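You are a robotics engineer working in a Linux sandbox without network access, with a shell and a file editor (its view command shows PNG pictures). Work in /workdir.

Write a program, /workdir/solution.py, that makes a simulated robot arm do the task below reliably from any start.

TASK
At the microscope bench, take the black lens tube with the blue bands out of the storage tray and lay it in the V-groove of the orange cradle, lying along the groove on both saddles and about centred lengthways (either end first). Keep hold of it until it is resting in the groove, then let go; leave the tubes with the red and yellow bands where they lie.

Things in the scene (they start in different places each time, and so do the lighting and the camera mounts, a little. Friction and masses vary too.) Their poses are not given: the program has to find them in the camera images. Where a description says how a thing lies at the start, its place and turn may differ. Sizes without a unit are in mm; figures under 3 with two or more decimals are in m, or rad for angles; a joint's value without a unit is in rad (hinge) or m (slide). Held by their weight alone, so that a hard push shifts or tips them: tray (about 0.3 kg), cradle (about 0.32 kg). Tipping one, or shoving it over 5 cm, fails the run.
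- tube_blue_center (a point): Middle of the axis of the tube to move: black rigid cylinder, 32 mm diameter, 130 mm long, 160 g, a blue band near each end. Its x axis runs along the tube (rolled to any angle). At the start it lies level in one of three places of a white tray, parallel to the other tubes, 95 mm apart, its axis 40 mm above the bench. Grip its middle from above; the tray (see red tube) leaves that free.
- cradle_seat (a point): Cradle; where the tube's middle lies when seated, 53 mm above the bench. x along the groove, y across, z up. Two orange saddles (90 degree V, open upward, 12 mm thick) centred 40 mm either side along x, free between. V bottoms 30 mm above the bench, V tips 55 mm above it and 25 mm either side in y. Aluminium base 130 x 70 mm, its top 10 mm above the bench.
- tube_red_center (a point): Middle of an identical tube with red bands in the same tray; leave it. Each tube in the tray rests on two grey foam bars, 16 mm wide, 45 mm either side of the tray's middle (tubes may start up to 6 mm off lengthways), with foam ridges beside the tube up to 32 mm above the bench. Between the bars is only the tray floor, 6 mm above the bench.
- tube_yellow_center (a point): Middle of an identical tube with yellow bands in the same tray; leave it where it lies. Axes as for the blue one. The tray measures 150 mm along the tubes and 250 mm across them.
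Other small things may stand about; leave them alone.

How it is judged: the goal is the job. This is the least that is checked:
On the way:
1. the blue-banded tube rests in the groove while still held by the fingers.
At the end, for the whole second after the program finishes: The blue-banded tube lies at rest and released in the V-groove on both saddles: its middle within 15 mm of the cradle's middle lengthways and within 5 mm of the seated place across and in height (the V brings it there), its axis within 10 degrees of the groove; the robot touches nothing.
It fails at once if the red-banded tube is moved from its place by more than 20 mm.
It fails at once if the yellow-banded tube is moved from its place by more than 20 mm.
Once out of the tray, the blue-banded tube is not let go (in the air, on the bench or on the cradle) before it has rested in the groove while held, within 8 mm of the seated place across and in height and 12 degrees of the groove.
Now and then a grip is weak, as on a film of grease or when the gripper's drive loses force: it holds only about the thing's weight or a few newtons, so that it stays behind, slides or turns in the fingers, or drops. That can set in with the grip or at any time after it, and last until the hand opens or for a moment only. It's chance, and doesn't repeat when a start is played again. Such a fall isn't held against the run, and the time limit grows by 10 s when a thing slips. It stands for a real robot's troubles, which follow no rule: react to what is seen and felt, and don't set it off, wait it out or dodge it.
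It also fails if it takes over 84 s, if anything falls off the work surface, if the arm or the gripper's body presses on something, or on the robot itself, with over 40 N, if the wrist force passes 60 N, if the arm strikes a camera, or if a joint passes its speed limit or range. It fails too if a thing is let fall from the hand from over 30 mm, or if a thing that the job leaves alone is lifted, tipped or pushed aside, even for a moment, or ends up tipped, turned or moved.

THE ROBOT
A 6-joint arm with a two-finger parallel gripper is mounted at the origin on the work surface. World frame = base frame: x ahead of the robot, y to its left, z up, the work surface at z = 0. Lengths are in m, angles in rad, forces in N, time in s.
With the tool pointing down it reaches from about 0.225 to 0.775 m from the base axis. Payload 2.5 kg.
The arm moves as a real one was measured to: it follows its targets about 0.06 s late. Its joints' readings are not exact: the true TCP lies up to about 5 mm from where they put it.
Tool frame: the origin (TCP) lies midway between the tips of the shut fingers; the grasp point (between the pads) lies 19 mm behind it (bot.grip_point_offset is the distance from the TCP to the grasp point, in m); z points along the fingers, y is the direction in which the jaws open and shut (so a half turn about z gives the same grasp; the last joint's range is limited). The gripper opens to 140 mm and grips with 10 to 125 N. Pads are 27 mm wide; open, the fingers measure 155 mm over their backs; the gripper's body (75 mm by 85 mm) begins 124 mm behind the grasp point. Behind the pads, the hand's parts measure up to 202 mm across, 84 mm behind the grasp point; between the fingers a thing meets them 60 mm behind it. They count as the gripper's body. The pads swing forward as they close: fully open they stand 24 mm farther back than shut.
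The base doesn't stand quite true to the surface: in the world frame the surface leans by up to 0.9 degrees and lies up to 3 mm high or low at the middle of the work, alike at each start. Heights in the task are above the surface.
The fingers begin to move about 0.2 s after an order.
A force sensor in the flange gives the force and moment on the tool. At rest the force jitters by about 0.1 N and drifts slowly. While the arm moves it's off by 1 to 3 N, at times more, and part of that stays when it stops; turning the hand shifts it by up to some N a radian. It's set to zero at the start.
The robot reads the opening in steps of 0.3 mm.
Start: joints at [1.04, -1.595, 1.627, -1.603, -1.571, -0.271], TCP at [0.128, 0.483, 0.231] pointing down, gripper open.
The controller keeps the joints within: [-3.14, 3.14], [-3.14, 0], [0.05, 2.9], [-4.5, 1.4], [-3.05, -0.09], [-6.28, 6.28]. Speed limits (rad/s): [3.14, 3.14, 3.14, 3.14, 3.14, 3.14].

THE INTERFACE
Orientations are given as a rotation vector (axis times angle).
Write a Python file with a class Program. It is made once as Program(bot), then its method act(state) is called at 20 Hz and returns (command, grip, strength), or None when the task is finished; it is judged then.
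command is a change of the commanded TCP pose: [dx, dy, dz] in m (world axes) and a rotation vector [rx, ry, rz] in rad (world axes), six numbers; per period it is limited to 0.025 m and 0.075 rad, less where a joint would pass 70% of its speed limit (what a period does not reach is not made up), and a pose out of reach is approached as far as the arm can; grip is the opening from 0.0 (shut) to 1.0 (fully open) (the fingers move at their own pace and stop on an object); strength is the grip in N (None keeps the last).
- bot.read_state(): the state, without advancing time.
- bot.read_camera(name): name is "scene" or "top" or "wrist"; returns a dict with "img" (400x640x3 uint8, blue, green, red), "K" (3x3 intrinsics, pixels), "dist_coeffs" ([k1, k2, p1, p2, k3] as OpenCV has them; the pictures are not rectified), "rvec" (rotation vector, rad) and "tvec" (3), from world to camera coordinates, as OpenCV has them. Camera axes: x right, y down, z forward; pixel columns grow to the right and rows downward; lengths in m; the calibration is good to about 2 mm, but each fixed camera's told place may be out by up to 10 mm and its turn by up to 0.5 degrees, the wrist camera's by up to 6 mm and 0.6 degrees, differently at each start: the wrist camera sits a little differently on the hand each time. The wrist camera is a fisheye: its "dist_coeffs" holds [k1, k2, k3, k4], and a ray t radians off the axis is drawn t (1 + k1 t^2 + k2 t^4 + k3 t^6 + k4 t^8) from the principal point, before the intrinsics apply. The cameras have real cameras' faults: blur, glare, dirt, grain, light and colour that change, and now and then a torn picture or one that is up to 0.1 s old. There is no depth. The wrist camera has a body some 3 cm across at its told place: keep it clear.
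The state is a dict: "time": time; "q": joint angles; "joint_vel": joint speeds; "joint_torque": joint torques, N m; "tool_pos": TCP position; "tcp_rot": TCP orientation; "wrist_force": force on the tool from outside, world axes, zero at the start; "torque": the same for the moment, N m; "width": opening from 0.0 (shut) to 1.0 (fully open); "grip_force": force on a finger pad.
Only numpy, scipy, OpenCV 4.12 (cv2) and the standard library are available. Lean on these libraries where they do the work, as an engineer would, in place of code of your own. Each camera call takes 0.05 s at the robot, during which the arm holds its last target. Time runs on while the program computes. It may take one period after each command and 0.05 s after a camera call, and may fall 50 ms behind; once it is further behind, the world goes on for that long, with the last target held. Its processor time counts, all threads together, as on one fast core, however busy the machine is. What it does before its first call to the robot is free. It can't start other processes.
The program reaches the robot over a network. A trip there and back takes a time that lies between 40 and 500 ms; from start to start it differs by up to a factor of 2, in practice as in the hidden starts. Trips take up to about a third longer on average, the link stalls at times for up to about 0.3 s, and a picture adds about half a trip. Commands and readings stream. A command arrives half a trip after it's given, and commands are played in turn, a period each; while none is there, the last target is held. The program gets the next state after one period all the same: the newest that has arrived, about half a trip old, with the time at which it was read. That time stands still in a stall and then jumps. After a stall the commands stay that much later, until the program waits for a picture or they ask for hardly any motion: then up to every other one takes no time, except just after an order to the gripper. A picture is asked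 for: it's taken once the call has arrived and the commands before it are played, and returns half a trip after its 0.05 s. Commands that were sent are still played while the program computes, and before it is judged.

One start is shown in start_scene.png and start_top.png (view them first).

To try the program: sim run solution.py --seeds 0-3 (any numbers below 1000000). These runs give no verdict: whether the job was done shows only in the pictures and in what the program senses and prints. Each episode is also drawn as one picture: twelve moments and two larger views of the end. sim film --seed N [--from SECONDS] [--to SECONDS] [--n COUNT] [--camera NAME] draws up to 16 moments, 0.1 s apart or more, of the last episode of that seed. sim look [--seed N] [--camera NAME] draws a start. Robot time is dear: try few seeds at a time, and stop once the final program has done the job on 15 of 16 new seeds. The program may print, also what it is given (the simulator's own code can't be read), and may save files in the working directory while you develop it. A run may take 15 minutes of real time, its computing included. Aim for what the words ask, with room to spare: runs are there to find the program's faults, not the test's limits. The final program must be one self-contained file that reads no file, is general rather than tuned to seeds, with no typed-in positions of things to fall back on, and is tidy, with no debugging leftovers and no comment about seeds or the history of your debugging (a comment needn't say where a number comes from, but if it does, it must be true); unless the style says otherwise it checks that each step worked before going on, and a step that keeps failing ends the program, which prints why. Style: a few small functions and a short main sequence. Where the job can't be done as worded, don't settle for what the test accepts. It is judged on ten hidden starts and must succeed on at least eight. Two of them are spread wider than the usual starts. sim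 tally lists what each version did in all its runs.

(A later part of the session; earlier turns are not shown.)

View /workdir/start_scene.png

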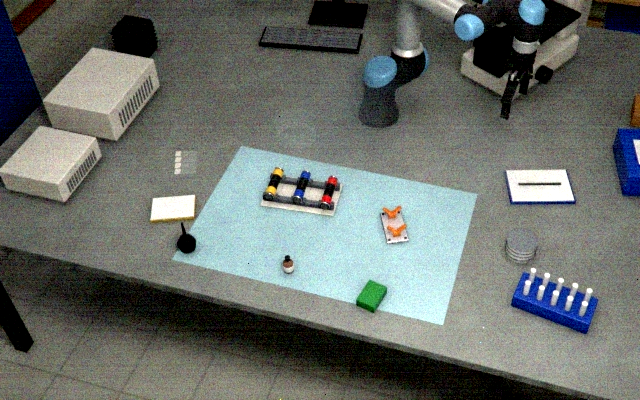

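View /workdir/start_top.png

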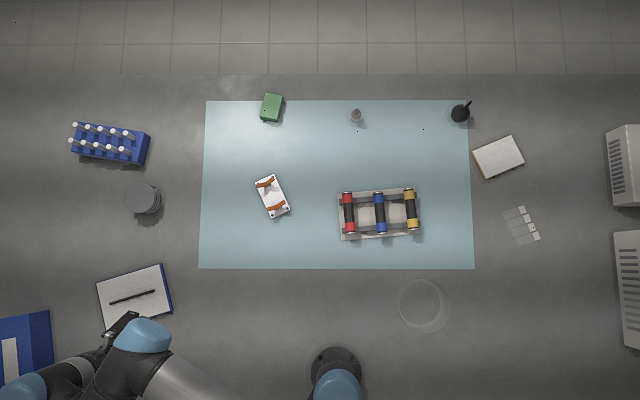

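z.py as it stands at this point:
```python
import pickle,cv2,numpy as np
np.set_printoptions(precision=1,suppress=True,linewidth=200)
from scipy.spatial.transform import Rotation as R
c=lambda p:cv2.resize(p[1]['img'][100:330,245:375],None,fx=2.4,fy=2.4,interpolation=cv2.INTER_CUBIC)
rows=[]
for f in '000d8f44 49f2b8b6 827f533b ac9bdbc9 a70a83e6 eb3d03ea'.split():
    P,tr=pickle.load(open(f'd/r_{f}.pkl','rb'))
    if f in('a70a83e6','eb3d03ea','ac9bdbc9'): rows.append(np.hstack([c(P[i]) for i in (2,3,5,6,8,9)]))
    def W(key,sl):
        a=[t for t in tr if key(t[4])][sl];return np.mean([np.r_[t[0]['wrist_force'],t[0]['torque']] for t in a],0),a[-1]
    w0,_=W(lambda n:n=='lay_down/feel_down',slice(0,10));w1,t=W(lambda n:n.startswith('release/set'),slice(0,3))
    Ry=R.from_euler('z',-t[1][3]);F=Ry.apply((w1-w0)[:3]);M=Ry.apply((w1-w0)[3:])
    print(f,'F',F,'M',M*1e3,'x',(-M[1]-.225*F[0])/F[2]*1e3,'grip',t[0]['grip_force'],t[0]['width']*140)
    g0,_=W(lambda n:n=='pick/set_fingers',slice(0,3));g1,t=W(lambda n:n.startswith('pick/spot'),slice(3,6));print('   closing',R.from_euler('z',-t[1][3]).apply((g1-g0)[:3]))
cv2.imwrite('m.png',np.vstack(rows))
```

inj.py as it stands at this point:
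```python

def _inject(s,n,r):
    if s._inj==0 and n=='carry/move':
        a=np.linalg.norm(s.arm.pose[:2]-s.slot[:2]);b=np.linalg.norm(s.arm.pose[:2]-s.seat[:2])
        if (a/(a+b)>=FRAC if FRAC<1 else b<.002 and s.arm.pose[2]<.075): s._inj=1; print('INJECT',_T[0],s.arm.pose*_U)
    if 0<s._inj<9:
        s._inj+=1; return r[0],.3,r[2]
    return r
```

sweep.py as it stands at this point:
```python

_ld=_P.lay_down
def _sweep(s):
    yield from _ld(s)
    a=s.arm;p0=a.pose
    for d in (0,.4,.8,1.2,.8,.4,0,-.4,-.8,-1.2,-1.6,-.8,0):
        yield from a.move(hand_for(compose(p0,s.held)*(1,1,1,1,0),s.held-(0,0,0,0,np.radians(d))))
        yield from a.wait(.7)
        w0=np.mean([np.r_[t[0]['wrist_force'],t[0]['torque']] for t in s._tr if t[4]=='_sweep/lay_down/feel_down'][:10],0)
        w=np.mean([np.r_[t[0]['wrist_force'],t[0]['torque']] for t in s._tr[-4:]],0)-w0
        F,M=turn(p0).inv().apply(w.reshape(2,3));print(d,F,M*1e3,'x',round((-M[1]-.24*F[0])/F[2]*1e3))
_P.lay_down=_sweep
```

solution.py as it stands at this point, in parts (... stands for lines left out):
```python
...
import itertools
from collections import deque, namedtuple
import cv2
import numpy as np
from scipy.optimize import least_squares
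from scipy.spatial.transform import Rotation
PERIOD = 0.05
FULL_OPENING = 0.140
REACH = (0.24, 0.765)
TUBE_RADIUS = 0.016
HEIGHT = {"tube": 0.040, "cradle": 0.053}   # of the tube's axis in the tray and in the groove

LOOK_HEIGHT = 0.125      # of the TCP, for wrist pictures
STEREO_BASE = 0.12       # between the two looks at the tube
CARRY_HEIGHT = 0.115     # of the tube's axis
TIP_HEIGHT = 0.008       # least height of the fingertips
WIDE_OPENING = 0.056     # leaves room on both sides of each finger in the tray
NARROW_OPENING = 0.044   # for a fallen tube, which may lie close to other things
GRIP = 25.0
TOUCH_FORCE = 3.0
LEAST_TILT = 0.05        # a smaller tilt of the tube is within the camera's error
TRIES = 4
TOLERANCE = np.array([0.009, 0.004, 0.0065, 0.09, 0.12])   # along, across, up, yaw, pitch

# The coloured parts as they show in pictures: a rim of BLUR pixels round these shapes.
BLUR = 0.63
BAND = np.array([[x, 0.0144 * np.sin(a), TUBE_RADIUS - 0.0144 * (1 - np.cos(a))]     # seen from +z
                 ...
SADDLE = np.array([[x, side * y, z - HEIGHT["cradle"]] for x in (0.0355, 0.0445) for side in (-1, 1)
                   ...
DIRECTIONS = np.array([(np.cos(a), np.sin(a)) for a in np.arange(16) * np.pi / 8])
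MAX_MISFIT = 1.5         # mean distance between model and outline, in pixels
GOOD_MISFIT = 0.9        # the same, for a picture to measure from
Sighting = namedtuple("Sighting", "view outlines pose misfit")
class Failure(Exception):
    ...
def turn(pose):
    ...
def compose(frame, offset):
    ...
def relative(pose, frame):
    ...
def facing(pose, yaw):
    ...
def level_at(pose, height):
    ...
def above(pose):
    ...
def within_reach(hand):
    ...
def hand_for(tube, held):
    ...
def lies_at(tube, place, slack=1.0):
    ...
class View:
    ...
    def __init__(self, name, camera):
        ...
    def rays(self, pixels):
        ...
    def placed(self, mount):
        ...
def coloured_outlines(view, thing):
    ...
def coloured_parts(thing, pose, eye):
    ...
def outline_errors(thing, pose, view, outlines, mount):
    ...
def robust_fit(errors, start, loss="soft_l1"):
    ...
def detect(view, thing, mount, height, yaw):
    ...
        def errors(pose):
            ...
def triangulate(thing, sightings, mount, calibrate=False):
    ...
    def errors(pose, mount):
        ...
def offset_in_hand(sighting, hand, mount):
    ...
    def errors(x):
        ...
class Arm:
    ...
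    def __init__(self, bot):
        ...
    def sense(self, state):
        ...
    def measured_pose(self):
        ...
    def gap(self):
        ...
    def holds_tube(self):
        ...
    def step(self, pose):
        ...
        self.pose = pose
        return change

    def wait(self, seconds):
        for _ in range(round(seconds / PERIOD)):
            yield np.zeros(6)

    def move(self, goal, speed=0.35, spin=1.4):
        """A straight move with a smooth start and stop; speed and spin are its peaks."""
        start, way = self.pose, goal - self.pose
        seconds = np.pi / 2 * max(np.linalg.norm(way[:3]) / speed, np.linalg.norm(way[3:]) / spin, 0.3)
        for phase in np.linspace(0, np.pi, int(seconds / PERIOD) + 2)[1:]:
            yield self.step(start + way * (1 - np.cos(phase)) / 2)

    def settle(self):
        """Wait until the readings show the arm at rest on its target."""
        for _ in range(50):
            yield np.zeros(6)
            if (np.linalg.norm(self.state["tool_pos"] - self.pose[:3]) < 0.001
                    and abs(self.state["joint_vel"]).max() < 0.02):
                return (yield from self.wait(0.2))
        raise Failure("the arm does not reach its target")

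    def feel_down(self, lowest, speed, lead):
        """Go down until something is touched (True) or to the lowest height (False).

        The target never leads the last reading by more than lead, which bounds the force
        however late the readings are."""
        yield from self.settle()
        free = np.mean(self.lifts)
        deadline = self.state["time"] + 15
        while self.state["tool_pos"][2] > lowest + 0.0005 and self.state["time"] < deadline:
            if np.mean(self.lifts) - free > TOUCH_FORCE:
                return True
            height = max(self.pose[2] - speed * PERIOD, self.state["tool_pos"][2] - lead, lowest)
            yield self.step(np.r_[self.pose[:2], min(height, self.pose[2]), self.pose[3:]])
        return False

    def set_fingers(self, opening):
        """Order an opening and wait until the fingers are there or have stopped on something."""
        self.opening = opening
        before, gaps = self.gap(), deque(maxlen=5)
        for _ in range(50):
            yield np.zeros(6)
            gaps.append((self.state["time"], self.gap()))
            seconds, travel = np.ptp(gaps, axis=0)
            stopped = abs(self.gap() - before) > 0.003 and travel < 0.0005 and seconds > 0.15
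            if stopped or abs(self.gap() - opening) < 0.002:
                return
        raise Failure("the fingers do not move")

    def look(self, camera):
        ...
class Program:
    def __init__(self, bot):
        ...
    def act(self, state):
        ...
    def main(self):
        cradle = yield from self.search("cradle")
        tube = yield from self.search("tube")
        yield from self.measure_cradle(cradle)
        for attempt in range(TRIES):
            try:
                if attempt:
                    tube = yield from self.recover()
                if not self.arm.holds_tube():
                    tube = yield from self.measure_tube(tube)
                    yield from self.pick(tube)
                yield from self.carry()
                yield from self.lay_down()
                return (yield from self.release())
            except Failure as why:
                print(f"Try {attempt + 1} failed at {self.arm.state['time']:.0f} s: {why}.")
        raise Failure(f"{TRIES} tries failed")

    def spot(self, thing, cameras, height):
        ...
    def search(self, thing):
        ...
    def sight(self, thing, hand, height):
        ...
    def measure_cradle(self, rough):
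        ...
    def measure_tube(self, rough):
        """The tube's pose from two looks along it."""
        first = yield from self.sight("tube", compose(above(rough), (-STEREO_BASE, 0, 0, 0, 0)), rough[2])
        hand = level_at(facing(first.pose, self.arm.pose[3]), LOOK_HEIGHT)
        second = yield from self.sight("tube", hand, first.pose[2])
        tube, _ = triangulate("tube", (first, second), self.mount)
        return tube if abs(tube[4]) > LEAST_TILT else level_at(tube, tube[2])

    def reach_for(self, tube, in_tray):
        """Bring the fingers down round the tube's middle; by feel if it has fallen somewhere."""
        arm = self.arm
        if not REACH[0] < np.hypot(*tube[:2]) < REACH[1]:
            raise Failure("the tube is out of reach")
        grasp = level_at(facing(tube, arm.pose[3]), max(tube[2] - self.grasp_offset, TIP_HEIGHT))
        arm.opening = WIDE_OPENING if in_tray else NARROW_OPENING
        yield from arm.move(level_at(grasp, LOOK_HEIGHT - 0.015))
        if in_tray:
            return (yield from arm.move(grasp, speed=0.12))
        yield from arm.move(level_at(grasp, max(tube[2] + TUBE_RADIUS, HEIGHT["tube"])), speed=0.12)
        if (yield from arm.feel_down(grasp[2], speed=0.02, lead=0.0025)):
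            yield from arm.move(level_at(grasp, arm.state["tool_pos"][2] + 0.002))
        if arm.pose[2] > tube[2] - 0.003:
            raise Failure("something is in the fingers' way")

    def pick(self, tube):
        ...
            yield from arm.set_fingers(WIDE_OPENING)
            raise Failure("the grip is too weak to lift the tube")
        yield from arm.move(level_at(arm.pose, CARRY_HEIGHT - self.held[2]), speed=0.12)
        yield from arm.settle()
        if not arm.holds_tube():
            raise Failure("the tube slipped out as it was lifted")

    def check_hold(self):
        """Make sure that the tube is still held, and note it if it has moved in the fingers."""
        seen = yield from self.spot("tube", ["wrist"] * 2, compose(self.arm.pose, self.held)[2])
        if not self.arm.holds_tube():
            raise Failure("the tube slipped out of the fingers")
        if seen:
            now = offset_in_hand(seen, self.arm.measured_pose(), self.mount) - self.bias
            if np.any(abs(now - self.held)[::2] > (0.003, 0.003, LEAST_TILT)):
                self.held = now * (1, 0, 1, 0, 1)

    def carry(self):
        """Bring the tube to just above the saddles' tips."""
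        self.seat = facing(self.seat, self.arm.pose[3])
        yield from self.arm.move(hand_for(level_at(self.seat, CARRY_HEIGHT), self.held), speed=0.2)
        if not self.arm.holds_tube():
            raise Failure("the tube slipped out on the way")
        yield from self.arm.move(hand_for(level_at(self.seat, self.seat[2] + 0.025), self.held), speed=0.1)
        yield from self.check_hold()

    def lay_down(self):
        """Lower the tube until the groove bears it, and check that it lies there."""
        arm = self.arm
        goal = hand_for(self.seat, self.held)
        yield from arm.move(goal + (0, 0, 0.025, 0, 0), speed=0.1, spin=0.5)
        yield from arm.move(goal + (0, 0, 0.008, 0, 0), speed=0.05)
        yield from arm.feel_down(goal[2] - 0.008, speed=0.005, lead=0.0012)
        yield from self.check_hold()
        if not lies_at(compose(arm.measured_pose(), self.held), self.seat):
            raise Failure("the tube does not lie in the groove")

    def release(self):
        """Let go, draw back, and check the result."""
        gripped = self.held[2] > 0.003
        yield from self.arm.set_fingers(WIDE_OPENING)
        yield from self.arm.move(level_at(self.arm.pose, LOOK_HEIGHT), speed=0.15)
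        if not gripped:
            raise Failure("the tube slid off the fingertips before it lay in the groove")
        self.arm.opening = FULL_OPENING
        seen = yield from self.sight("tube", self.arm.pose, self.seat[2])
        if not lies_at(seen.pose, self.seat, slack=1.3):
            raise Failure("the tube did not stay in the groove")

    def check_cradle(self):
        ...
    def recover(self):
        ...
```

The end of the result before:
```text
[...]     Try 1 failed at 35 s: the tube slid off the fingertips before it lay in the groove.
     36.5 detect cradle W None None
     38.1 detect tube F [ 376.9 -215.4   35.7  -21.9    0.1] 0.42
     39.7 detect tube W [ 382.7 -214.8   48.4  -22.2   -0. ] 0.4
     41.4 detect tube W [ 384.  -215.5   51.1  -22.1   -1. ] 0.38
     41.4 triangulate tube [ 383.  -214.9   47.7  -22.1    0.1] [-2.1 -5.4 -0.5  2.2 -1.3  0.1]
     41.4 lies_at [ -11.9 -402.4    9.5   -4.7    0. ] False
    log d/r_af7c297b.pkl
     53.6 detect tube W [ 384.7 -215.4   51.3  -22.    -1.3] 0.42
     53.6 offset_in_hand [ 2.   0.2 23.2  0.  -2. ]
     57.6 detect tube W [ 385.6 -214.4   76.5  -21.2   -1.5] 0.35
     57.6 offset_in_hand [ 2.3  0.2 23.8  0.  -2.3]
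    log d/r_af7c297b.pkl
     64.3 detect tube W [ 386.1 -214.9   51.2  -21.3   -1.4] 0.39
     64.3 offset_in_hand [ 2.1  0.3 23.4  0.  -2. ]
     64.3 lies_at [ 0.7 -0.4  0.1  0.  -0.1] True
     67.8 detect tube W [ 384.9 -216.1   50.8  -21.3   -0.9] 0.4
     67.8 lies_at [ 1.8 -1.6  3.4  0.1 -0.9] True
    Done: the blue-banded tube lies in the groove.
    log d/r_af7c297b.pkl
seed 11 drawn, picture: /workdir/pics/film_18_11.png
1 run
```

```bash
cd /workdir; sim film --seed 8 --from 23.5 --to 27 --n 12 --camera scene; sim film --seed 10 --from 24 --to 25.7 --n 12 --camera wrist; ls -t pics | head -3
```

```text
picture: /workdir/pics/part_0_8.png
picture: /workdir/pics/part_1_10.png
part_1_10.png
part_0_8.png
film_18_11.png
```

View /workdir/pics/part_0_8.png

View /workdir/pics/part_1_10.png

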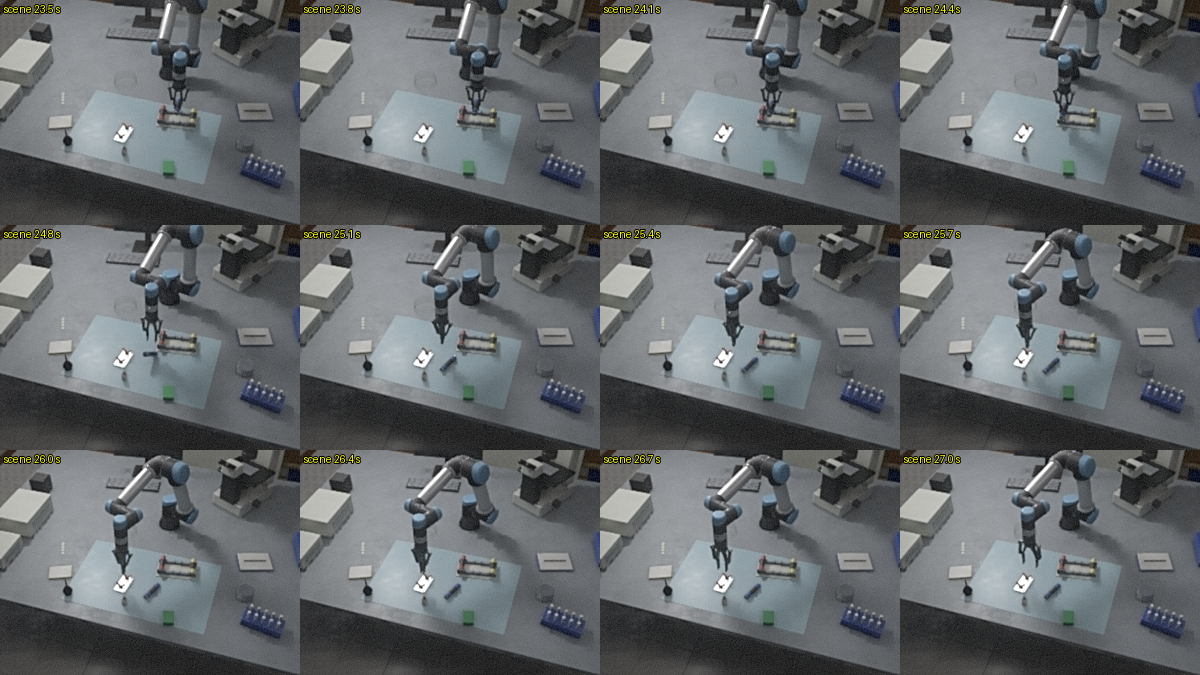

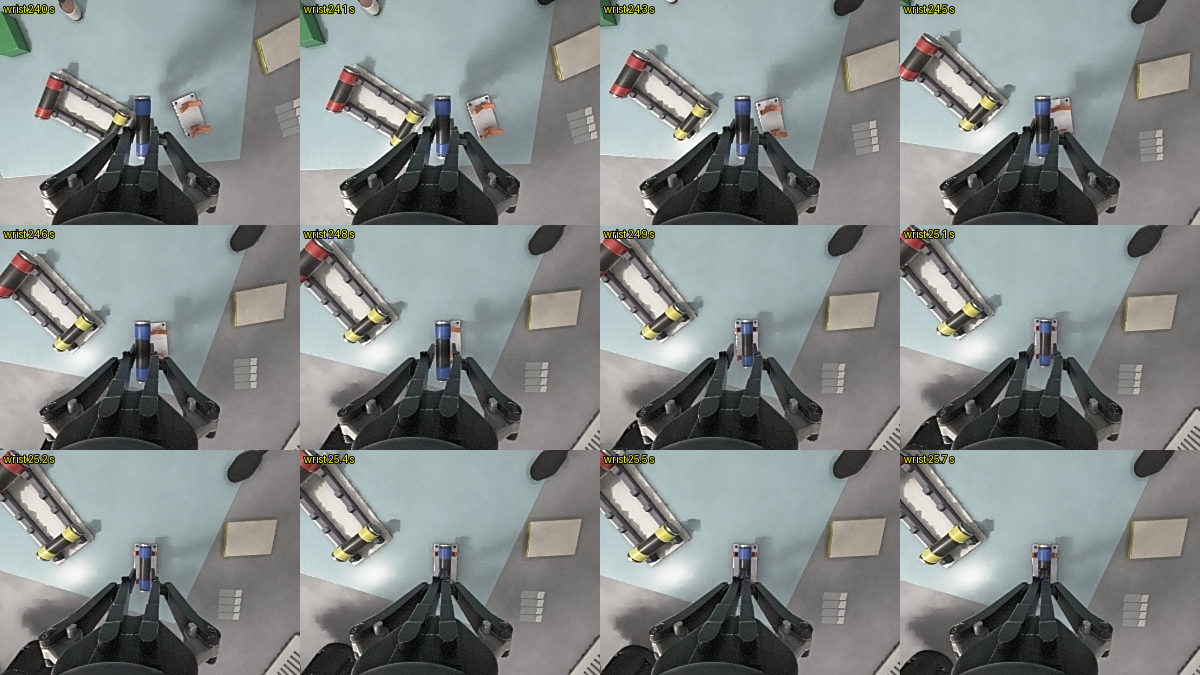

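```bash
cd /workdir; python3 - <<'E'
s=open('solution.py').read()
def rep(a,b):
    global s
    assert s.count(a)==1,a
    s=s.replace(a,b)
def between(a,b,new):
    global s
    i=s.index(a);j=s.index(b,i)
    s=s[:i]+new+s[j:]
between("    def move(self","    def settle",'''    def move(self, goal, speed=0.3, spin=1.25):
        """A straight move that ramps up to its speed or spin and down again."""
        start, way = self.pose, goal - self.pose
        steps = int(np.ceil(max(np.linalg.norm(way[:3]) / speed, np.linalg.norm(way[3:]) / spin) / PERIOD))
        if steps:
            pace = np.convolve(np.ones(steps), np.hanning(12)[1:-1])
            for share in np.cumsum(pace) / pace.sum():
                yield self.step(start + way * share)

''')
between("    def feel_down","    def set_fingers",'''    def feel_down(self, lowest, gentle_below=-np.inf):
        """Go down to the lowest height, but stop on a touch (True) or if a held tube is lost.

        The target leads the last reading by little, which bounds the force however late
        the readings are."""
        yield from self.settle()
        free, held = np.mean(self.lifts), self.holds_tube()
        deadline = self.state["time"] + 20
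        while self.state["time"] < deadline and self.holds_tube() == held:
            height = self.state["tool_pos"][2]
            if np.mean(self.lifts) - free > TOUCH_FORCE:
                return True
            if height < lowest + 0.0005:
                break
            lead = GENTLE_LEAD if height < gentle_below else LEAD
            target = max(self.pose[2] - lead / 4, height - lead, lowest)
            yield self.step(np.r_[self.pose[:2], min(target, self.pose[2]), self.pose[3:]])
        return False

''')
rep("TOUCH_FORCE = 3.0\n","TOUCH_FORCE = 4.0\nLEAD, GENTLE_LEAD = 0.0025, 0.0012      # when feeling down; the arm yields about 1 mm to 14 N\n")
rep("TRIES = 4","TRIES = 5")
rep("CARRY_HEIGHT = 0.115     # of the tube's axis\n","CARRY_HEIGHT = 0.112     # of the tube's axis\nCARRY_SPEED = 0.12       # low, so that a tube that slips out does not roll far\n")
between("                yield from self.carry()\n","                yield from self.lay_down()","""                if not lies_at(compose(self.arm.pose, self.held), self.seat):
                    yield from self.carry()
""")
between("    def reach_for","    def check_hold",'''    def reach_for(self, tube):
        """Bring the fingers down round the tube's middle; by feel if it has fallen somewhere."""
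        arm = self.arm
        if not REACH[0] < np.hypot(*tube[:2]) < REACH[1]:
            raise Failure("the tube is out of reach")
        to_seat = relative(self.seat, tube)
        if np.hypot(*to_seat[:2]) < 0.06:       # keep the fingers between the saddles
            tube = compose(tube, (np.clip(to_seat[0], -0.014, 0.014), 0, 0, 0, 0))
        grasp = level_at(facing(tube, arm.pose[3]), max(tube[2] - self.grasp_offset, TIP_HEIGHT))
        clear = lies_at(tube, self.slot) or lies_at(tube, self.seat)
        arm.opening = WIDE_OPENING if clear else NARROW_OPENING
        yield from arm.move(level_at(grasp, LOOK_HEIGHT - 0.015))
        if clear:
            return (yield from arm.move(grasp, speed=0.08))
        yield from arm.move(level_at(grasp, max(tube[2] + TUBE_RADIUS, HEIGHT["tube"])), speed=0.08)
        if (yield from arm.feel_down(grasp[2])):
            yield from arm.move(level_at(grasp, arm.state["tool_pos"][2] + 0.002))
        if arm.pose[2] > tube[2] - 0.003:
            raise Failure("something is in the fingers' way")

    def grip(self, tube):
        """Shut the fingers on the tube and note how it looks in the hand."""
        arm = self.arm
        yield from arm.set_fingers(0.0)
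        self.held = relative(tube, arm.pose) * (1, 0, 1, 0, 1)
        seen = yield from self.spot("tube", ["wrist"], tube[2])
        self.bias = offset_in_hand(seen, arm.measured_pose(), self.mount) - self.held if seen else np.zeros(5)
        if not arm.holds_tube():
            raise Failure("the fingers missed the tube")
        if arm.state["grip_force"] < GRIP / 2 and lies_at(tube, self.slot):
            yield from arm.set_fingers(WIDE_OPENING)
            raise Failure("the grip is too weak to lift the tube")

''')
rep("""                    yield from self.pick(tube)
""","""                    yield from self.reach_for(tube)
                    yield from self.grip(tube)
""")
rep("""        return tube if abs(tube[4]) > LEAST_TILT else level_at(tube, tube[2])
""","""        if abs(tube[4]) < LEAST_TILT:
            tube = level_at(tube, tube[2])
        if self.slot is None:
            self.slot = tube
        return tube
""")
between("    def carry","    def release",'''    def carry(self):
        """Lift the tube and bring it over the groove."""
        arm = self.arm
        yield from arm.move(level_at(arm.pose, max(CARRY_HEIGHT - self.held[2], arm.pose[2])), speed=0.08)
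        yield from arm.settle()
        if not arm.holds_tube():
            raise Failure("the tube slipped out as it was lifted")
        over_groove = level_at(facing(self.seat, arm.pose[3]), CARRY_HEIGHT)
        yield from arm.move(hand_for(over_groove, self.held), speed=CARRY_SPEED, spin=0.8)
        yield from self.check_hold()
        yield from arm.move(hand_for(over_groove, self.held), speed=CARRY_SPEED, spin=0.8)

    def lay_down(self):
        """Lower the tube until the groove bears it, and check that it lies there."""
        arm = self.arm
        goal = hand_for(facing(self.seat, arm.pose[3]), self.held)
        over_fallen_tube = self.seat[2] + TUBE_RADIUS + 0.005     # the fingertips go by feel below this
        start = max(min(arm.pose[2], over_fallen_tube), goal[2] + 0.007)
        yield from arm.move(np.r_[goal[:2], start, goal[3:]], speed=0.06)
        yield from arm.feel_down(goal[2] - 0.008, gentle_below=goal[2] + 0.007)
        yield from self.check_hold()
        if not lies_at(compose(arm.measured_pose(), self.held), self.seat):
            raise Failure("the tube does not lie in the groove")

''')
open('solution.py','w').write(s)
E
cat > inj.py <<'E'

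def _inject(s,n,r):
    if s._inj==0 and n in('carry/move','lay_down/move','lay_down/feel_down'):
        a=np.linalg.norm(s.arm.pose[:2]-s.slot[:2]);b=np.linalg.norm(s.arm.pose[:2]-s.seat[:2])
        if (s.arm.pose[2]>.075 if FRAC==0 else a/(a+b)>=FRAC if FRAC<1 else b<.002 and s.arm.pose[2]<s.seat[2]+FRAC/1e3-.019): s._inj=1; print('INJECT',_T[0],s.arm.pose*_U)
    if 0<s._inj<9:
        s._inj+=1; return r[0],.3,r[2]
    return r
E
for c in "10 0.93" "12 0.15" "13 33" "14 0"; do set -- $c; (cat solution.py hook.py inj.py; echo FRAC=$2) > dev.py; sim run dev.py --seeds $1 | grep -v 'log d'; done
```

```text
seed 10: ran (72.54 s, 0.46 s of it while the program computed)
  peaks (forces smoothed over 0.04 s; joint_speed as a share of its limit): {'wrist_N': 14.14, 'joint_speed': 0.54}
  printed:
      0.1 detect cradle F [ 481.5 -256.1   29.8   19.4   -0.1] 0.63
      1.2 detect tube F [522.1  58.9  35.9 143.6  -0. ] 0.37
      5.4 detect cradle W [ 485.4 -260.9   47.4  199.8   -1.3] 0.18
      9.4 detect cradle W [ 474.2 -254.6   48.    19.7    1. ] 0.15
      9.4 triangulate cradle [ 479.6 -257.8   46.9  199.8    0. ] [ 4.3 -3.7 -0.4  1.8  1.8  0. ]
     12.3 detect tube W [522.6  54.9  37.7 -36.2   0.4] 0.43
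     14.2 detect tube W [522.4  53.8  37.2 -36.2  -0.7] 0.26
     14.2 triangulate tube [522.5  54.4  36.6 -36.3  -0.5] [ 4.3 -3.7 -0.4  1.8  1.8  0. ]
     14.2 lies_at [0. 0. 0. 0. 0.] True
     18.4 detect tube W [523.1  54.6  38.6 -37.5  -2.7] 0.7
     18.4 offset_in_hand [ 0.6 -0.2 21.1  0.  -3. ]
     18.4 lies_at [0. 0. 0. 0. 0.] True
    Try 1 failed at 20 s: the grip is too weak to lift the tube.
     21.6 detect tube F None None
     22.6 detect tube W [522.5  54.   37.1 -36.   -0.5] 0.24
     24.4 detect tube W [522.7  54.7  38.  -36.3   0.2] 0.67
     26.3 detect tube W [522.5  53.9  36.9 -36.   -0.7] 0.25
     26.3 triangulate tube [522.7  54.3  36.9 -36.3  -1. ] [ 4.3 -3.7 -0.4  1.8  1.8  0. ]
     26.3 lies_at [ 0.2 -0.   0.3 -0.   0. ] True
     30.4 detect tube W [523.1  54.6  38.4 -37.7  -2.6] 0.84
     30.4 offset_in_hand [ 0.5 -0.3 20.8  0.  -3. ]
     30.4 lies_at [ 0.2 -0.   0.3 -0.   0. ] True
    Try 2 failed at 32 s: the grip is too weak to lift the tube.
     33.6 detect tube F None None
     34.7 detect tube W [522.5  53.9  37.2 -36.   -0.7] 0.23
     36.5 detect tube W [522.7  54.6  38.  -36.3   0.3] 0.67
     38.4 detect tube W [522.6  53.9  37.2 -36.1  -0.7] 0.25
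     38.4 triangulate tube [522.7  54.2  37.1 -36.3  -0.8] [ 4.3 -3.7 -0.4  1.8  1.8  0. ]
     38.4 lies_at [ 0.2 -0.   0.4 -0.1  0. ] True
     42.5 detect tube W [523.1  54.6  38.2 -37.7  -2.5] 0.81
     42.5 offset_in_hand [ 0.3 -0.2 20.2  0.  -2.8]
     42.5 lies_at [-146.2 -279.    -9.8  -56.1   -0. ] False
    INJECT 47.9333 [ 482.4 -237.1   93.2   16.1    0. ]
     48.7 detect tube W None None
     49.8 detect tube W None None
    Try 3 failed at 50 s: the tube slipped out of the fingers.
     52.4 detect cradle W None None
     53.5 detect tube F [ 481.7 -254.    37.    18.5    0. ] 0.35
     55.1 detect tube W [ 478.7 -256.8   46.5   19.1    0.5] 0.41
     57.1 detect tube W [ 480.2 -257.5   49.1   19.    -0.6] 0.26
     57.1 triangulate tube [ 479.1 -257.2   46.1   19.1    0.9] [ 4.3 -3.7 -0.4  1.8  1.8  0. ]
     57.1 lies_at [ 149.4 -276.7    9.4   55.4    0. ] False
     57.1 lies_at [-0.  -0.8 -0.8 -0.7 -0. ] True
     61.1 detect tube W [ 480.8 -255.8   50.2   17.8   -2. ] 0.76
     61.1 offset_in_hand [ 2.   0.2 22.9  0.  -2.1]
     61.1 lies_at [ 0.2 -0.8 -0.8 -0.7 -0. ] True
     66.8 detect tube W [ 481.6 -256.6   49.7   18.4   -2.1] 0.7
     66.8 offset_in_hand [ 1.9  0.3 22.8  0.  -2. ]
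     66.8 lies_at [-0.3  0.6 -1.   0.   0.1] True
     70.3 detect tube W [ 480.9 -258.    48.8   19.9   -0.5] 0.26
     70.3 lies_at [-1.2  0.6  2.   0.2  0.5] True
    Done: the blue-banded tube lies in the groove.
seed 10 drawn, picture: /workdir/pics/film_19_10.png
1 run
seed 12: ran (71.88 s, 0.05 s of it while the program computed)
  peaks (forces smoothed over 0.04 s; joint_speed as a share of its limit): {'wrist_N': 12.77, 'joint_speed': 0.42}
  printed:
      0.2 detect cradle F [622.6 112.9  41.  157.6   0.8] 0.42
      1.1 detect tube F [ 432.9 -146.2   29.6  149.9   -0.1] 0.62
      4.5 detect cradle W [620.3 101.6  53.5 158.1   1.5] 0.34
      8.3 detect cradle W [622.3 104.3  54.4 -22.3  -0. ] 0.21
      8.3 triangulate cradle [621.3 103.   54.3 157.9   0. ] [ 1.4  0.6  0.1  0.7  0.8 -0.1]
     10.8 detect tube W [ 430.3 -156.    42.6  -30.4   -0.1] 0.38
     12.6 detect tube W [ 430.4 -155.7   42.2  -30.2    0.1] 0.33
     12.6 triangulate tube [ 430.3 -155.9   42.6  -30.3   -0.2] [ 1.4  0.6  0.1  0.7  0.8 -0.1]
     12.6 lies_at [0. 0. 0. 0. 0.] True
     16.4 detect tube W [ 430.6 -157.6   45.5  -30.5   -1.1] 0.62
     16.4 offset_in_hand [ 1.1 -1.6 22.4  0.  -1.5]
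     16.4 lies_at [ 79.3 311.7 -11.7  -8.2  -0. ] False
    INJECT 19.3667 [ 460.4 -115.1   93.2  -29.     0. ]
     22.3 detect tube W None None
     23.1 detect tube W None None
    Try 1 failed at 24 s: the tube slipped out of the fingers.
     25.6 detect cradle W [622.  103.4  56.2 -22.2  -1.4] 0.27
     25.6 lies_at [-0.5 -0.7  0.  -0.1 -0. ] True
     26.5 detect tube F [ 466.  -101.8   28.8  -30.4    0.1] 0.66
     28.8 detect tube W [ 464.5 -112.    40.6  -30.5   -0.9] 0.47
     30.5 detect tube W [ 463.4 -111.1   39.8  -30.5    0.4] 0.45
     30.5 triangulate tube [ 464.1 -111.7   42.4  -30.6   -0.9] [ 1.4  0.6  0.1  0.7  0.8 -0.1]
     30.5 lies_at [ 6.8 55.2 -0.2 -0.2  0. ] False
     30.5 lies_at [ 64.7 258.1 -11.9  -8.4  -0. ] False
    Try 2 failed at 36 s: something is in the fingers' way.
     37.4 detect tube F None None
     38.3 detect tube W [ 463.4 -111.    39.8  -30.5    0.6] 0.45
     40.0 detect tube W [ 464.3 -111.6   42.3  -30.7   -0.2] 0.37
     41.8 detect tube W [ 463.5 -111.    39.9  -30.5    0.6] 0.49
     41.8 triangulate tube [ 464.2 -111.5   42.5  -30.6   -0.5] [ 1.4  0.6  0.1  0.7  0.8 -0.1]
     41.8 lies_at [ 6.8 55.4 -0.2 -0.3  0. ] False
     41.8 lies_at [ 64.7 257.9 -11.9  -8.5  -0. ] False
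     51.8 detect tube W [ 463.  -112.9   43.   -30.9    0.2] 0.65
     51.8 offset_in_hand [-0.5 -1.9 19.   0.   0.7]
     51.8 lies_at [ 64.7 257.9 -11.9  -8.5  -0. ] False
     57.2 detect tube W [620.8 101.5 113.9 -22.3  -1.2] 0.46
     57.2 offset_in_hand [ 0.5 -1.5 21.6  0.  -1.7]
     66.8 detect tube W [621.3 101.7  56.9 -22.4  -1.3] 0.51
     66.8 offset_in_hand [ 0.5 -1.6 21.6  0.  -1.8]
     66.8 lies_at [-0.4 -0.3  0.8  0.   0.1] True
     69.8 detect tube W [620.8 101.5  54.9 -22.4   0.2] 0.37
     69.8 lies_at [-0.1  1.5  0.6 -0.3 -0.2] True
    Done: the blue-banded tube lies in the groove.
seed 12 drawn, picture: /workdir/pics/film_20_12.png
1 run
seed 13: ran (47.82 s, 0.43 s of it while the program computed)
  peaks (forces smoothed over 0.04 s; joint_speed as a share of its limit): {'wrist_N': 27.68, 'joint_speed': 0.43}
  printed:
      0.2 detect cradle F [536.1  94.2  37.4 151.4   0.1] 0.59
      1.1 detect tube F [ 502.3 -332.8   38.2   -7.1   -0.1] 0.51
      4.3 detect cradle W [528.4  85.6  53.9 151.6  -0.6] 0.15
      8.3 detect cradle W [524.6  79.8  53.9 -28.6   1.1] 0.2
      8.3 triangulate cradle [526.4  82.8  54.1 151.5   0. ] [-2.8 -0.2 -0.   0.4 -2.  -0. ]
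     11.2 detect tube W [ 490.8 -342.2   41.7   -8.2    0.3] 0.51
     12.9 detect tube W [ 492.5 -342.5   42.9   -8.    -1.1] 0.38
     12.9 triangulate tube [ 491.4 -342.3   39.5   -8.1   -0. ] [-2.8 -0.2 -0.   0.4 -2.  -0. ]
     12.9 lies_at [0. 0. 0. 0. 0.] True
     16.7 detect tube W [ 493.6 -342.    44.6   -8.3   -3.2] 0.48
     16.7 offset_in_hand [ 2.2  0.5 24.4  0.  -3.6]
     16.7 lies_at [-172.1  390.3  -14.5   20.4   -0. ] False
     23.6 detect tube W [527.8  82.9 115.2 -28.7  -1.5] 0.4
     23.6 offset_in_hand [ 1.5  0.8 22.6  0.  -2.2]
    INJECT 26.95 [526.4  82.8  67.8 -28.5   0. ]
     27.8 detect tube W None None
     28.7 detect tube W None None
    Try 1 failed at 29 s: the tube slipped out of the fingers.
     31.5 detect cradle W None None
     32.4 detect tube F [538.   94.6  35.2 -28.1   0.1] 0.59
     33.9 detect tube W [527.7  82.8  56.  -29.    0. ] 0.35
     35.6 detect tube W [527.3  82.8  55.  -29.1  -0.6] 0.33
     35.6 triangulate tube [527.6  82.7  55.8 -29.   -1.2] [-2.8 -0.2 -0.   0.4 -2.  -0. ]
     35.6 lies_at [-24.8 426.3  16.3 -20.9   0. ] False
     35.6 lies_at [-0.  -0.6  1.7 -0.5 -0. ] True
     39.3 detect tube W [527.8  83.8  56.6 -29.3  -1.4] 0.37
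     39.3 offset_in_hand [ 0.8  1.  19.8  0.  -1.9]
     39.3 lies_at [-1.1 -0.6  1.7 -0.5 -0. ] True
     43.2 detect tube W [526.6  84.1  56.7 -29.   -1.2] 0.44
     43.2 offset_in_hand [ 0.6  0.9 20.5  0.  -1.6]
     43.2 lies_at [-0.2 -0.2  1.   0.   0. ] True
     45.9 detect tube W [526.3  83.2  55.  -28.8  -0.2] 0.35
     45.9 lies_at [ 0.3 -0.4  1.  -0.3  0.2] True
    Done: the blue-banded tube lies in the groove.
seed 13 drawn, picture: /workdir/pics/film_21_13.png
1 run
seed 14: ran (57.17 s, 0.05 s of it while the program computed)
  peaks (forces smoothed over 0.04 s; joint_speed as a share of its limit): {'wrist_N': 12.84, 'joint_speed': 0.57}
  printed:
      0.1 detect cradle F [482.6 242.4  43.3  12.6  -0.7] 0.48
      1.3 detect tube F [ 623.4 -122.    31.5   24.1    0.1] 0.61
      4.5 detect cradle W [490.6 229.6  53.3 192.7   1.2] 0.31
      8.7 detect cradle W [484.3 227.6  54.7  12.4  -0.6] 0.17
      8.7 triangulate cradle [487.4 228.6  53.8 192.5   0. ] [-0.2 -2.7 -0.4  1.7 -0.4  0. ]
     11.7 detect tube W [ 621.3 -135.4   38.9   23.3    0.3] 0.45
     13.8 detect tube W [ 622.5 -135.3   38.7   23.9   -0.9] 0.37
     13.8 triangulate tube [ 621.8 -135.3   37.    23.5   -0.8] [-0.2 -2.7 -0.4  1.7 -0.4  0. ]
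     13.8 lies_at [0. 0. 0. 0. 0.] True
     18.1 detect tube W [ 624.2 -136.    42.1   23.7   -2.5] 0.51
     18.1 offset_in_hand [ 2.3 -1.4 24.7  0.  -3.4]
     18.1 lies_at [-52.6 384.4 -16.9  11.1  -0. ] False
    INJECT 19.8333 [ 621.8 -135.3   75.4   23.5    0. ]
    Try 1 failed at 21 s: the tube slipped out as it was lifted.
     22.1 detect tube F None None
     23.3 detect tube W [ 622.2 -136.1   38.8   23.9   -1.6] 0.38
     25.3 detect tube W [ 620.8 -136.2   39.2   23.4    0.6] 0.46
     27.4 detect tube W [ 622.  -136.2   37.9   23.8   -0.9] 0.32
     27.4 triangulate tube [ 621.4 -136.1   36.5   23.5   -0.7] [-0.2 -2.7 -0.4  1.7 -0.4  0. ]
     27.4 lies_at [-0.7 -0.6 -0.5 -0.   0. ] True
     31.8 detect tube W [ 623.8 -136.7   42.3   23.8   -2.2] 0.52
     31.8 offset_in_hand [ 2.3 -1.4 25.4  0.  -3.2]
     31.8 lies_at [-52.  385.1 -17.4  11.   -0. ] False
     38.8 detect tube W [489.6 227.5 111.8  12.9  -2.3] 0.48
     38.8 offset_in_hand [ 2.4 -1.5 19.6  0.  -3. ]
     51.7 detect tube W [490.2 227.8  58.8  12.6  -2.9] 0.48
     51.7 offset_in_hand [ 2.5 -1.5 19.8  0.  -3.3]
     51.7 lies_at [-0.5 -0.1 -0.7  0.   0.1] True
     54.8 detect tube W [489.7 227.5  56.1  12.5  -1.6] 0.32
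     54.8 lies_at [-2.   1.6  2.3  0.1  1.6] True
    Done: the blue-banded tube lies in the groove.
seed 14 drawn, picture: /workdir/pics/film_22_14.png
1 run
```

```bash
cd /workdir; cat > plot.py <<'E'
import sys,pickle,cv2,numpy as np
rows=[]
for f in sys.argv[1:]:
    P,tr=pickle.load(open(f,'rb'));im=np.full((330,1800,3),255,np.uint8)
    t=np.array([x[0]['time'] for x in tr]);sx=1800/max(t[-1],40)
    for k in range(0,100,5): cv2.line(im,(int(k*sx),0),(int(k*sx),330),(225,225,225));cv2.putText(im,str(k),(int(k*sx),325),0,.4,(0,0,0))
    for k in range(0,60,10): cv2.line(im,(0,270-5*k),(1800,270-5*k),(225,225,225))
    for y,c in(([x[0]['grip_force']*5 for x in tr],(0,0,255)),([x[0]['wrist_force'][2]*5 for x in tr],(255,0,0)),([x[0]['width']*140*2 for x in tr],(0,150,0)),([x[0]['tool_pos'][2]*2000 for x in tr],(0,0,0))):
        cv2.polylines(im,[np.int32(np.c_[t*sx,270-np.array(y)])],False,c)
    cv2.putText(im,f,(5,15),0,.5,(0,0,0));rows.append(im)
cv2.imwrite('m.png',np.vstack(rows))
E
python3 plot.py $(ls -tr d/r_* | tail -4)
```

View /workdir/m.png

```bash
cd /workdir; sim film --seed 12 --from 31 --to 54 --n 12 --camera wrist
```

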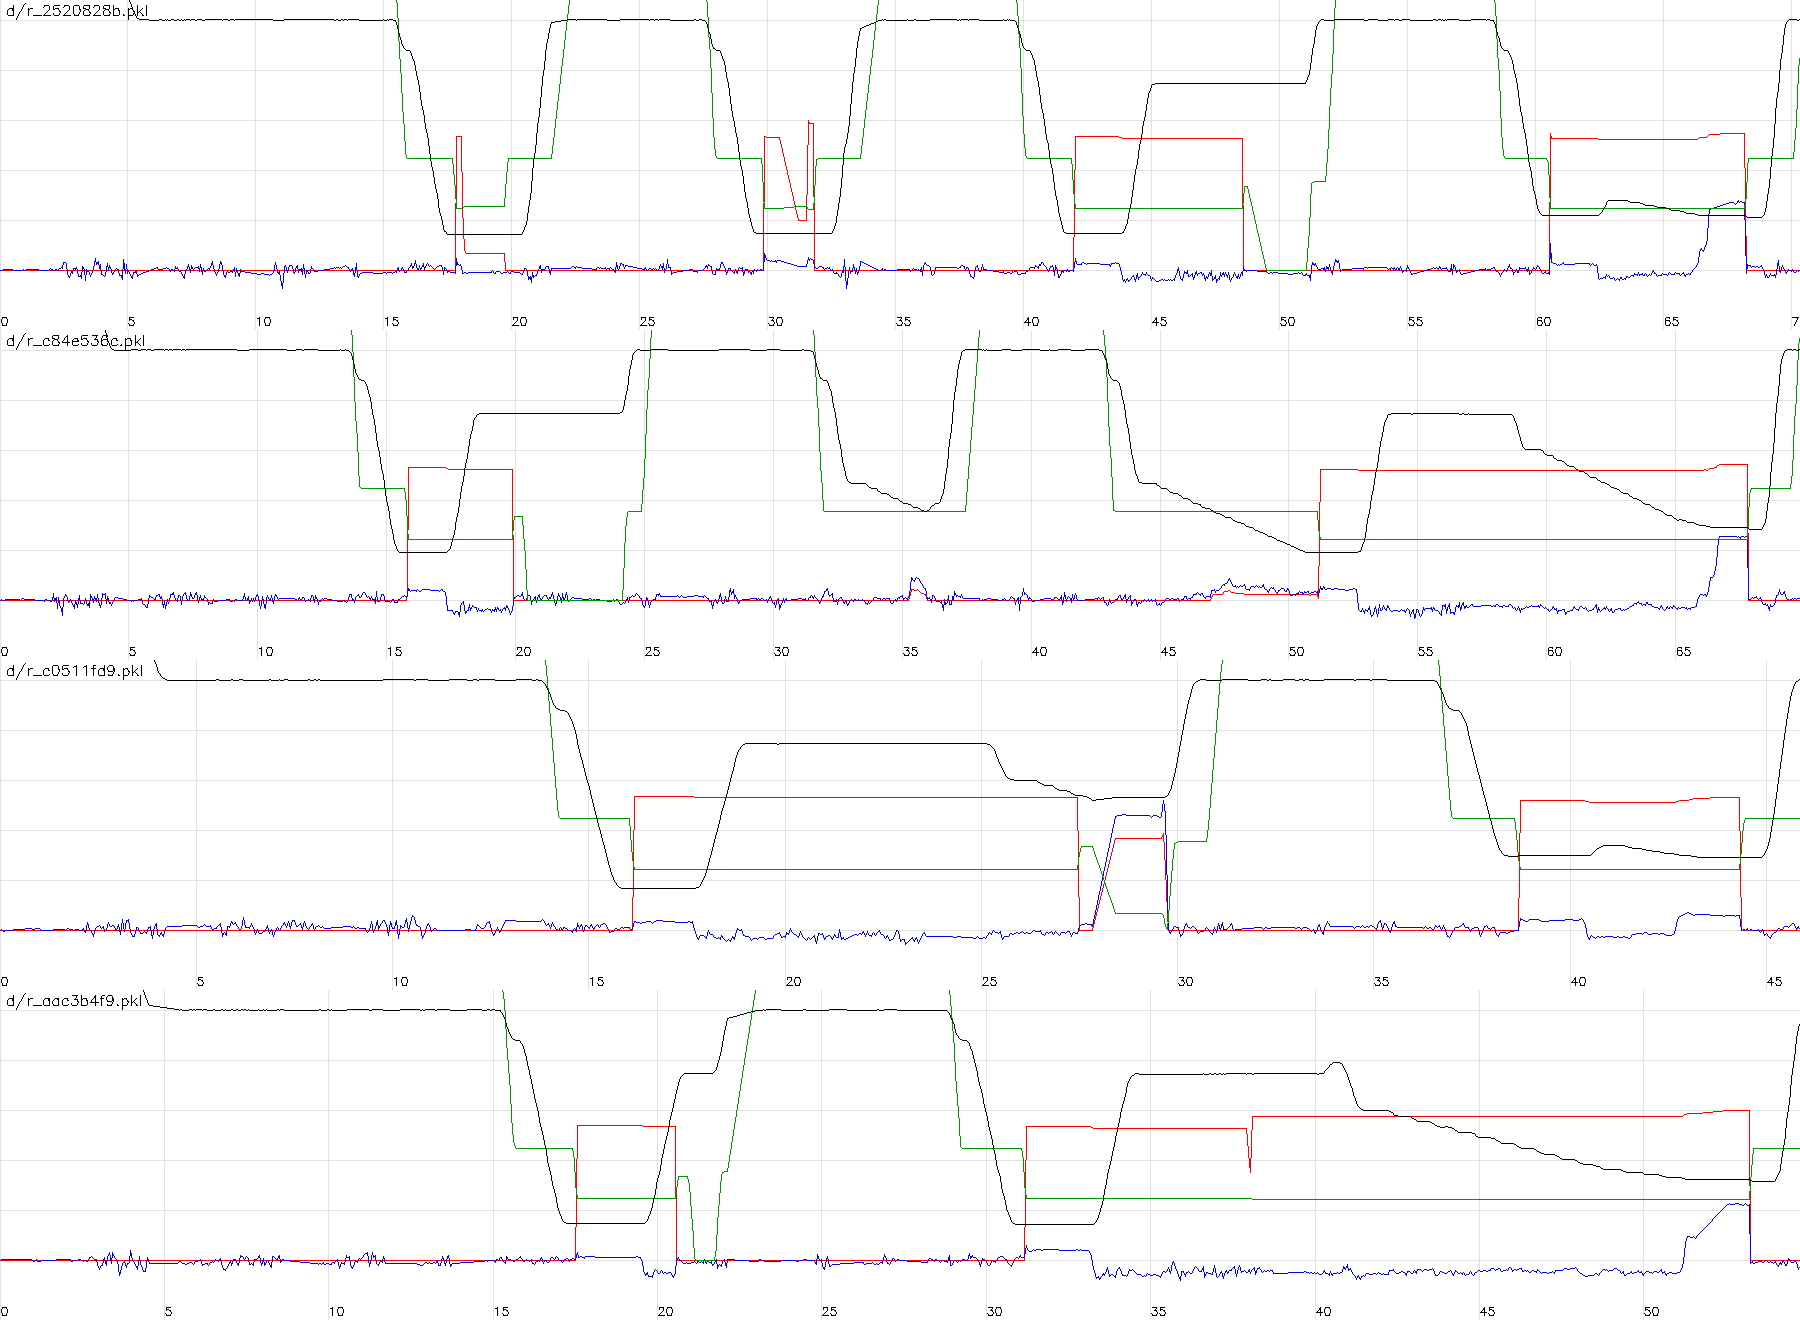

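```text
picture: /workdir/pics/part_2_12.png
```

View /workdir/pics/part_2_12.png

```bash
cd /workdir; cat > z.py <<'E'
import pickle,cv2,numpy as np
P,tr=pickle.load(open('d/r_c84e536c.pkl','rb'))
T=[p for p in P if p[0]=='top']
a,b=T[0][1]['img'],T[1][1]['img']
print([(i,p[0],round(p[2]['time'])) for i,p in enumerate(P)])
W=[p[1]['img'][60:330,130:510] for p in P if p[0]=='wrist' and 12<p[2]['time']<44]
cv2.imwrite('m.png',np.hstack([cv2.resize(w,None,fx=1.6,fy=1.6) for w in (W[0],W[-4],W[-1])]))
E
python3 z.py
```

View /workdir/m.png

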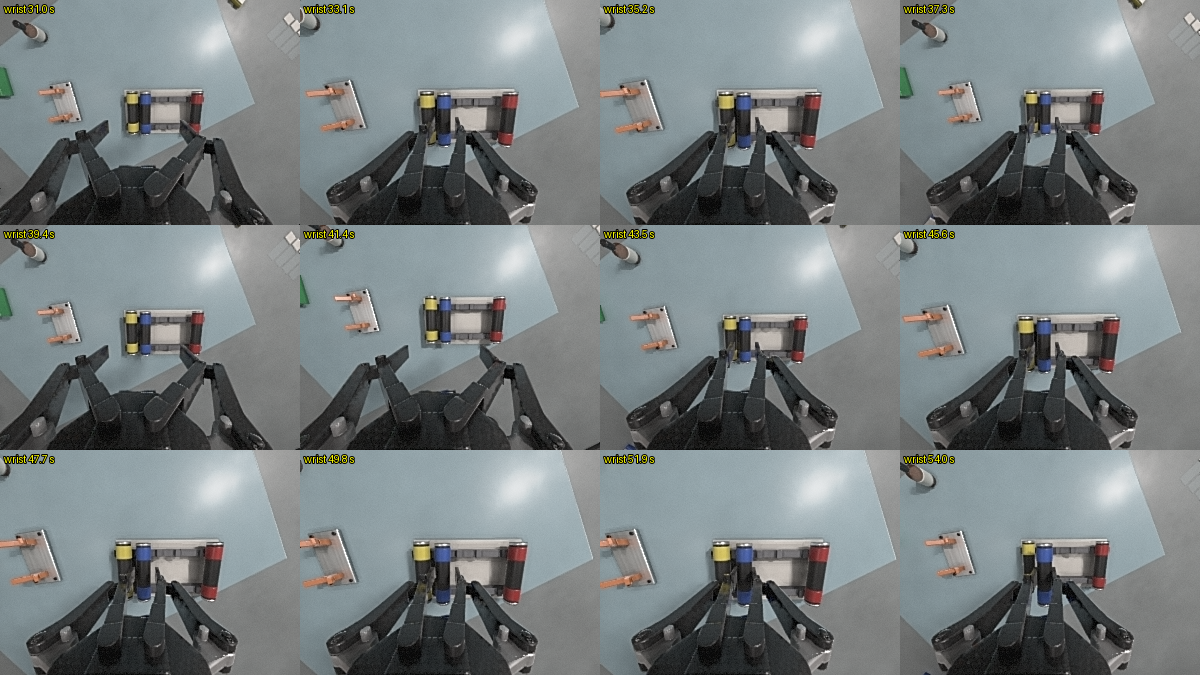

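```text
[(0, 'top', 1), (1, 'top', 2), (2, 'wrist', 5), (3, 'wrist', 9), (4, 'wrist', 11), (5, 'wrist', 13), (6, 'wrist', 17), (7, 'wrist', 23), (8, 'wrist', 24), (9, 'wrist', 26), (10, 'top', 27), (11, 'wrist', 29), (12, 'wrist', 31), (13, 'top', 38), (14, 'wrist', 39), (15, 'wrist', 41), (16, 'wrist', 42), (17, 'wrist', 52), (18, 'wrist', 58), (19, 'wrist', 67), (20, 'wrist', 70)]
```

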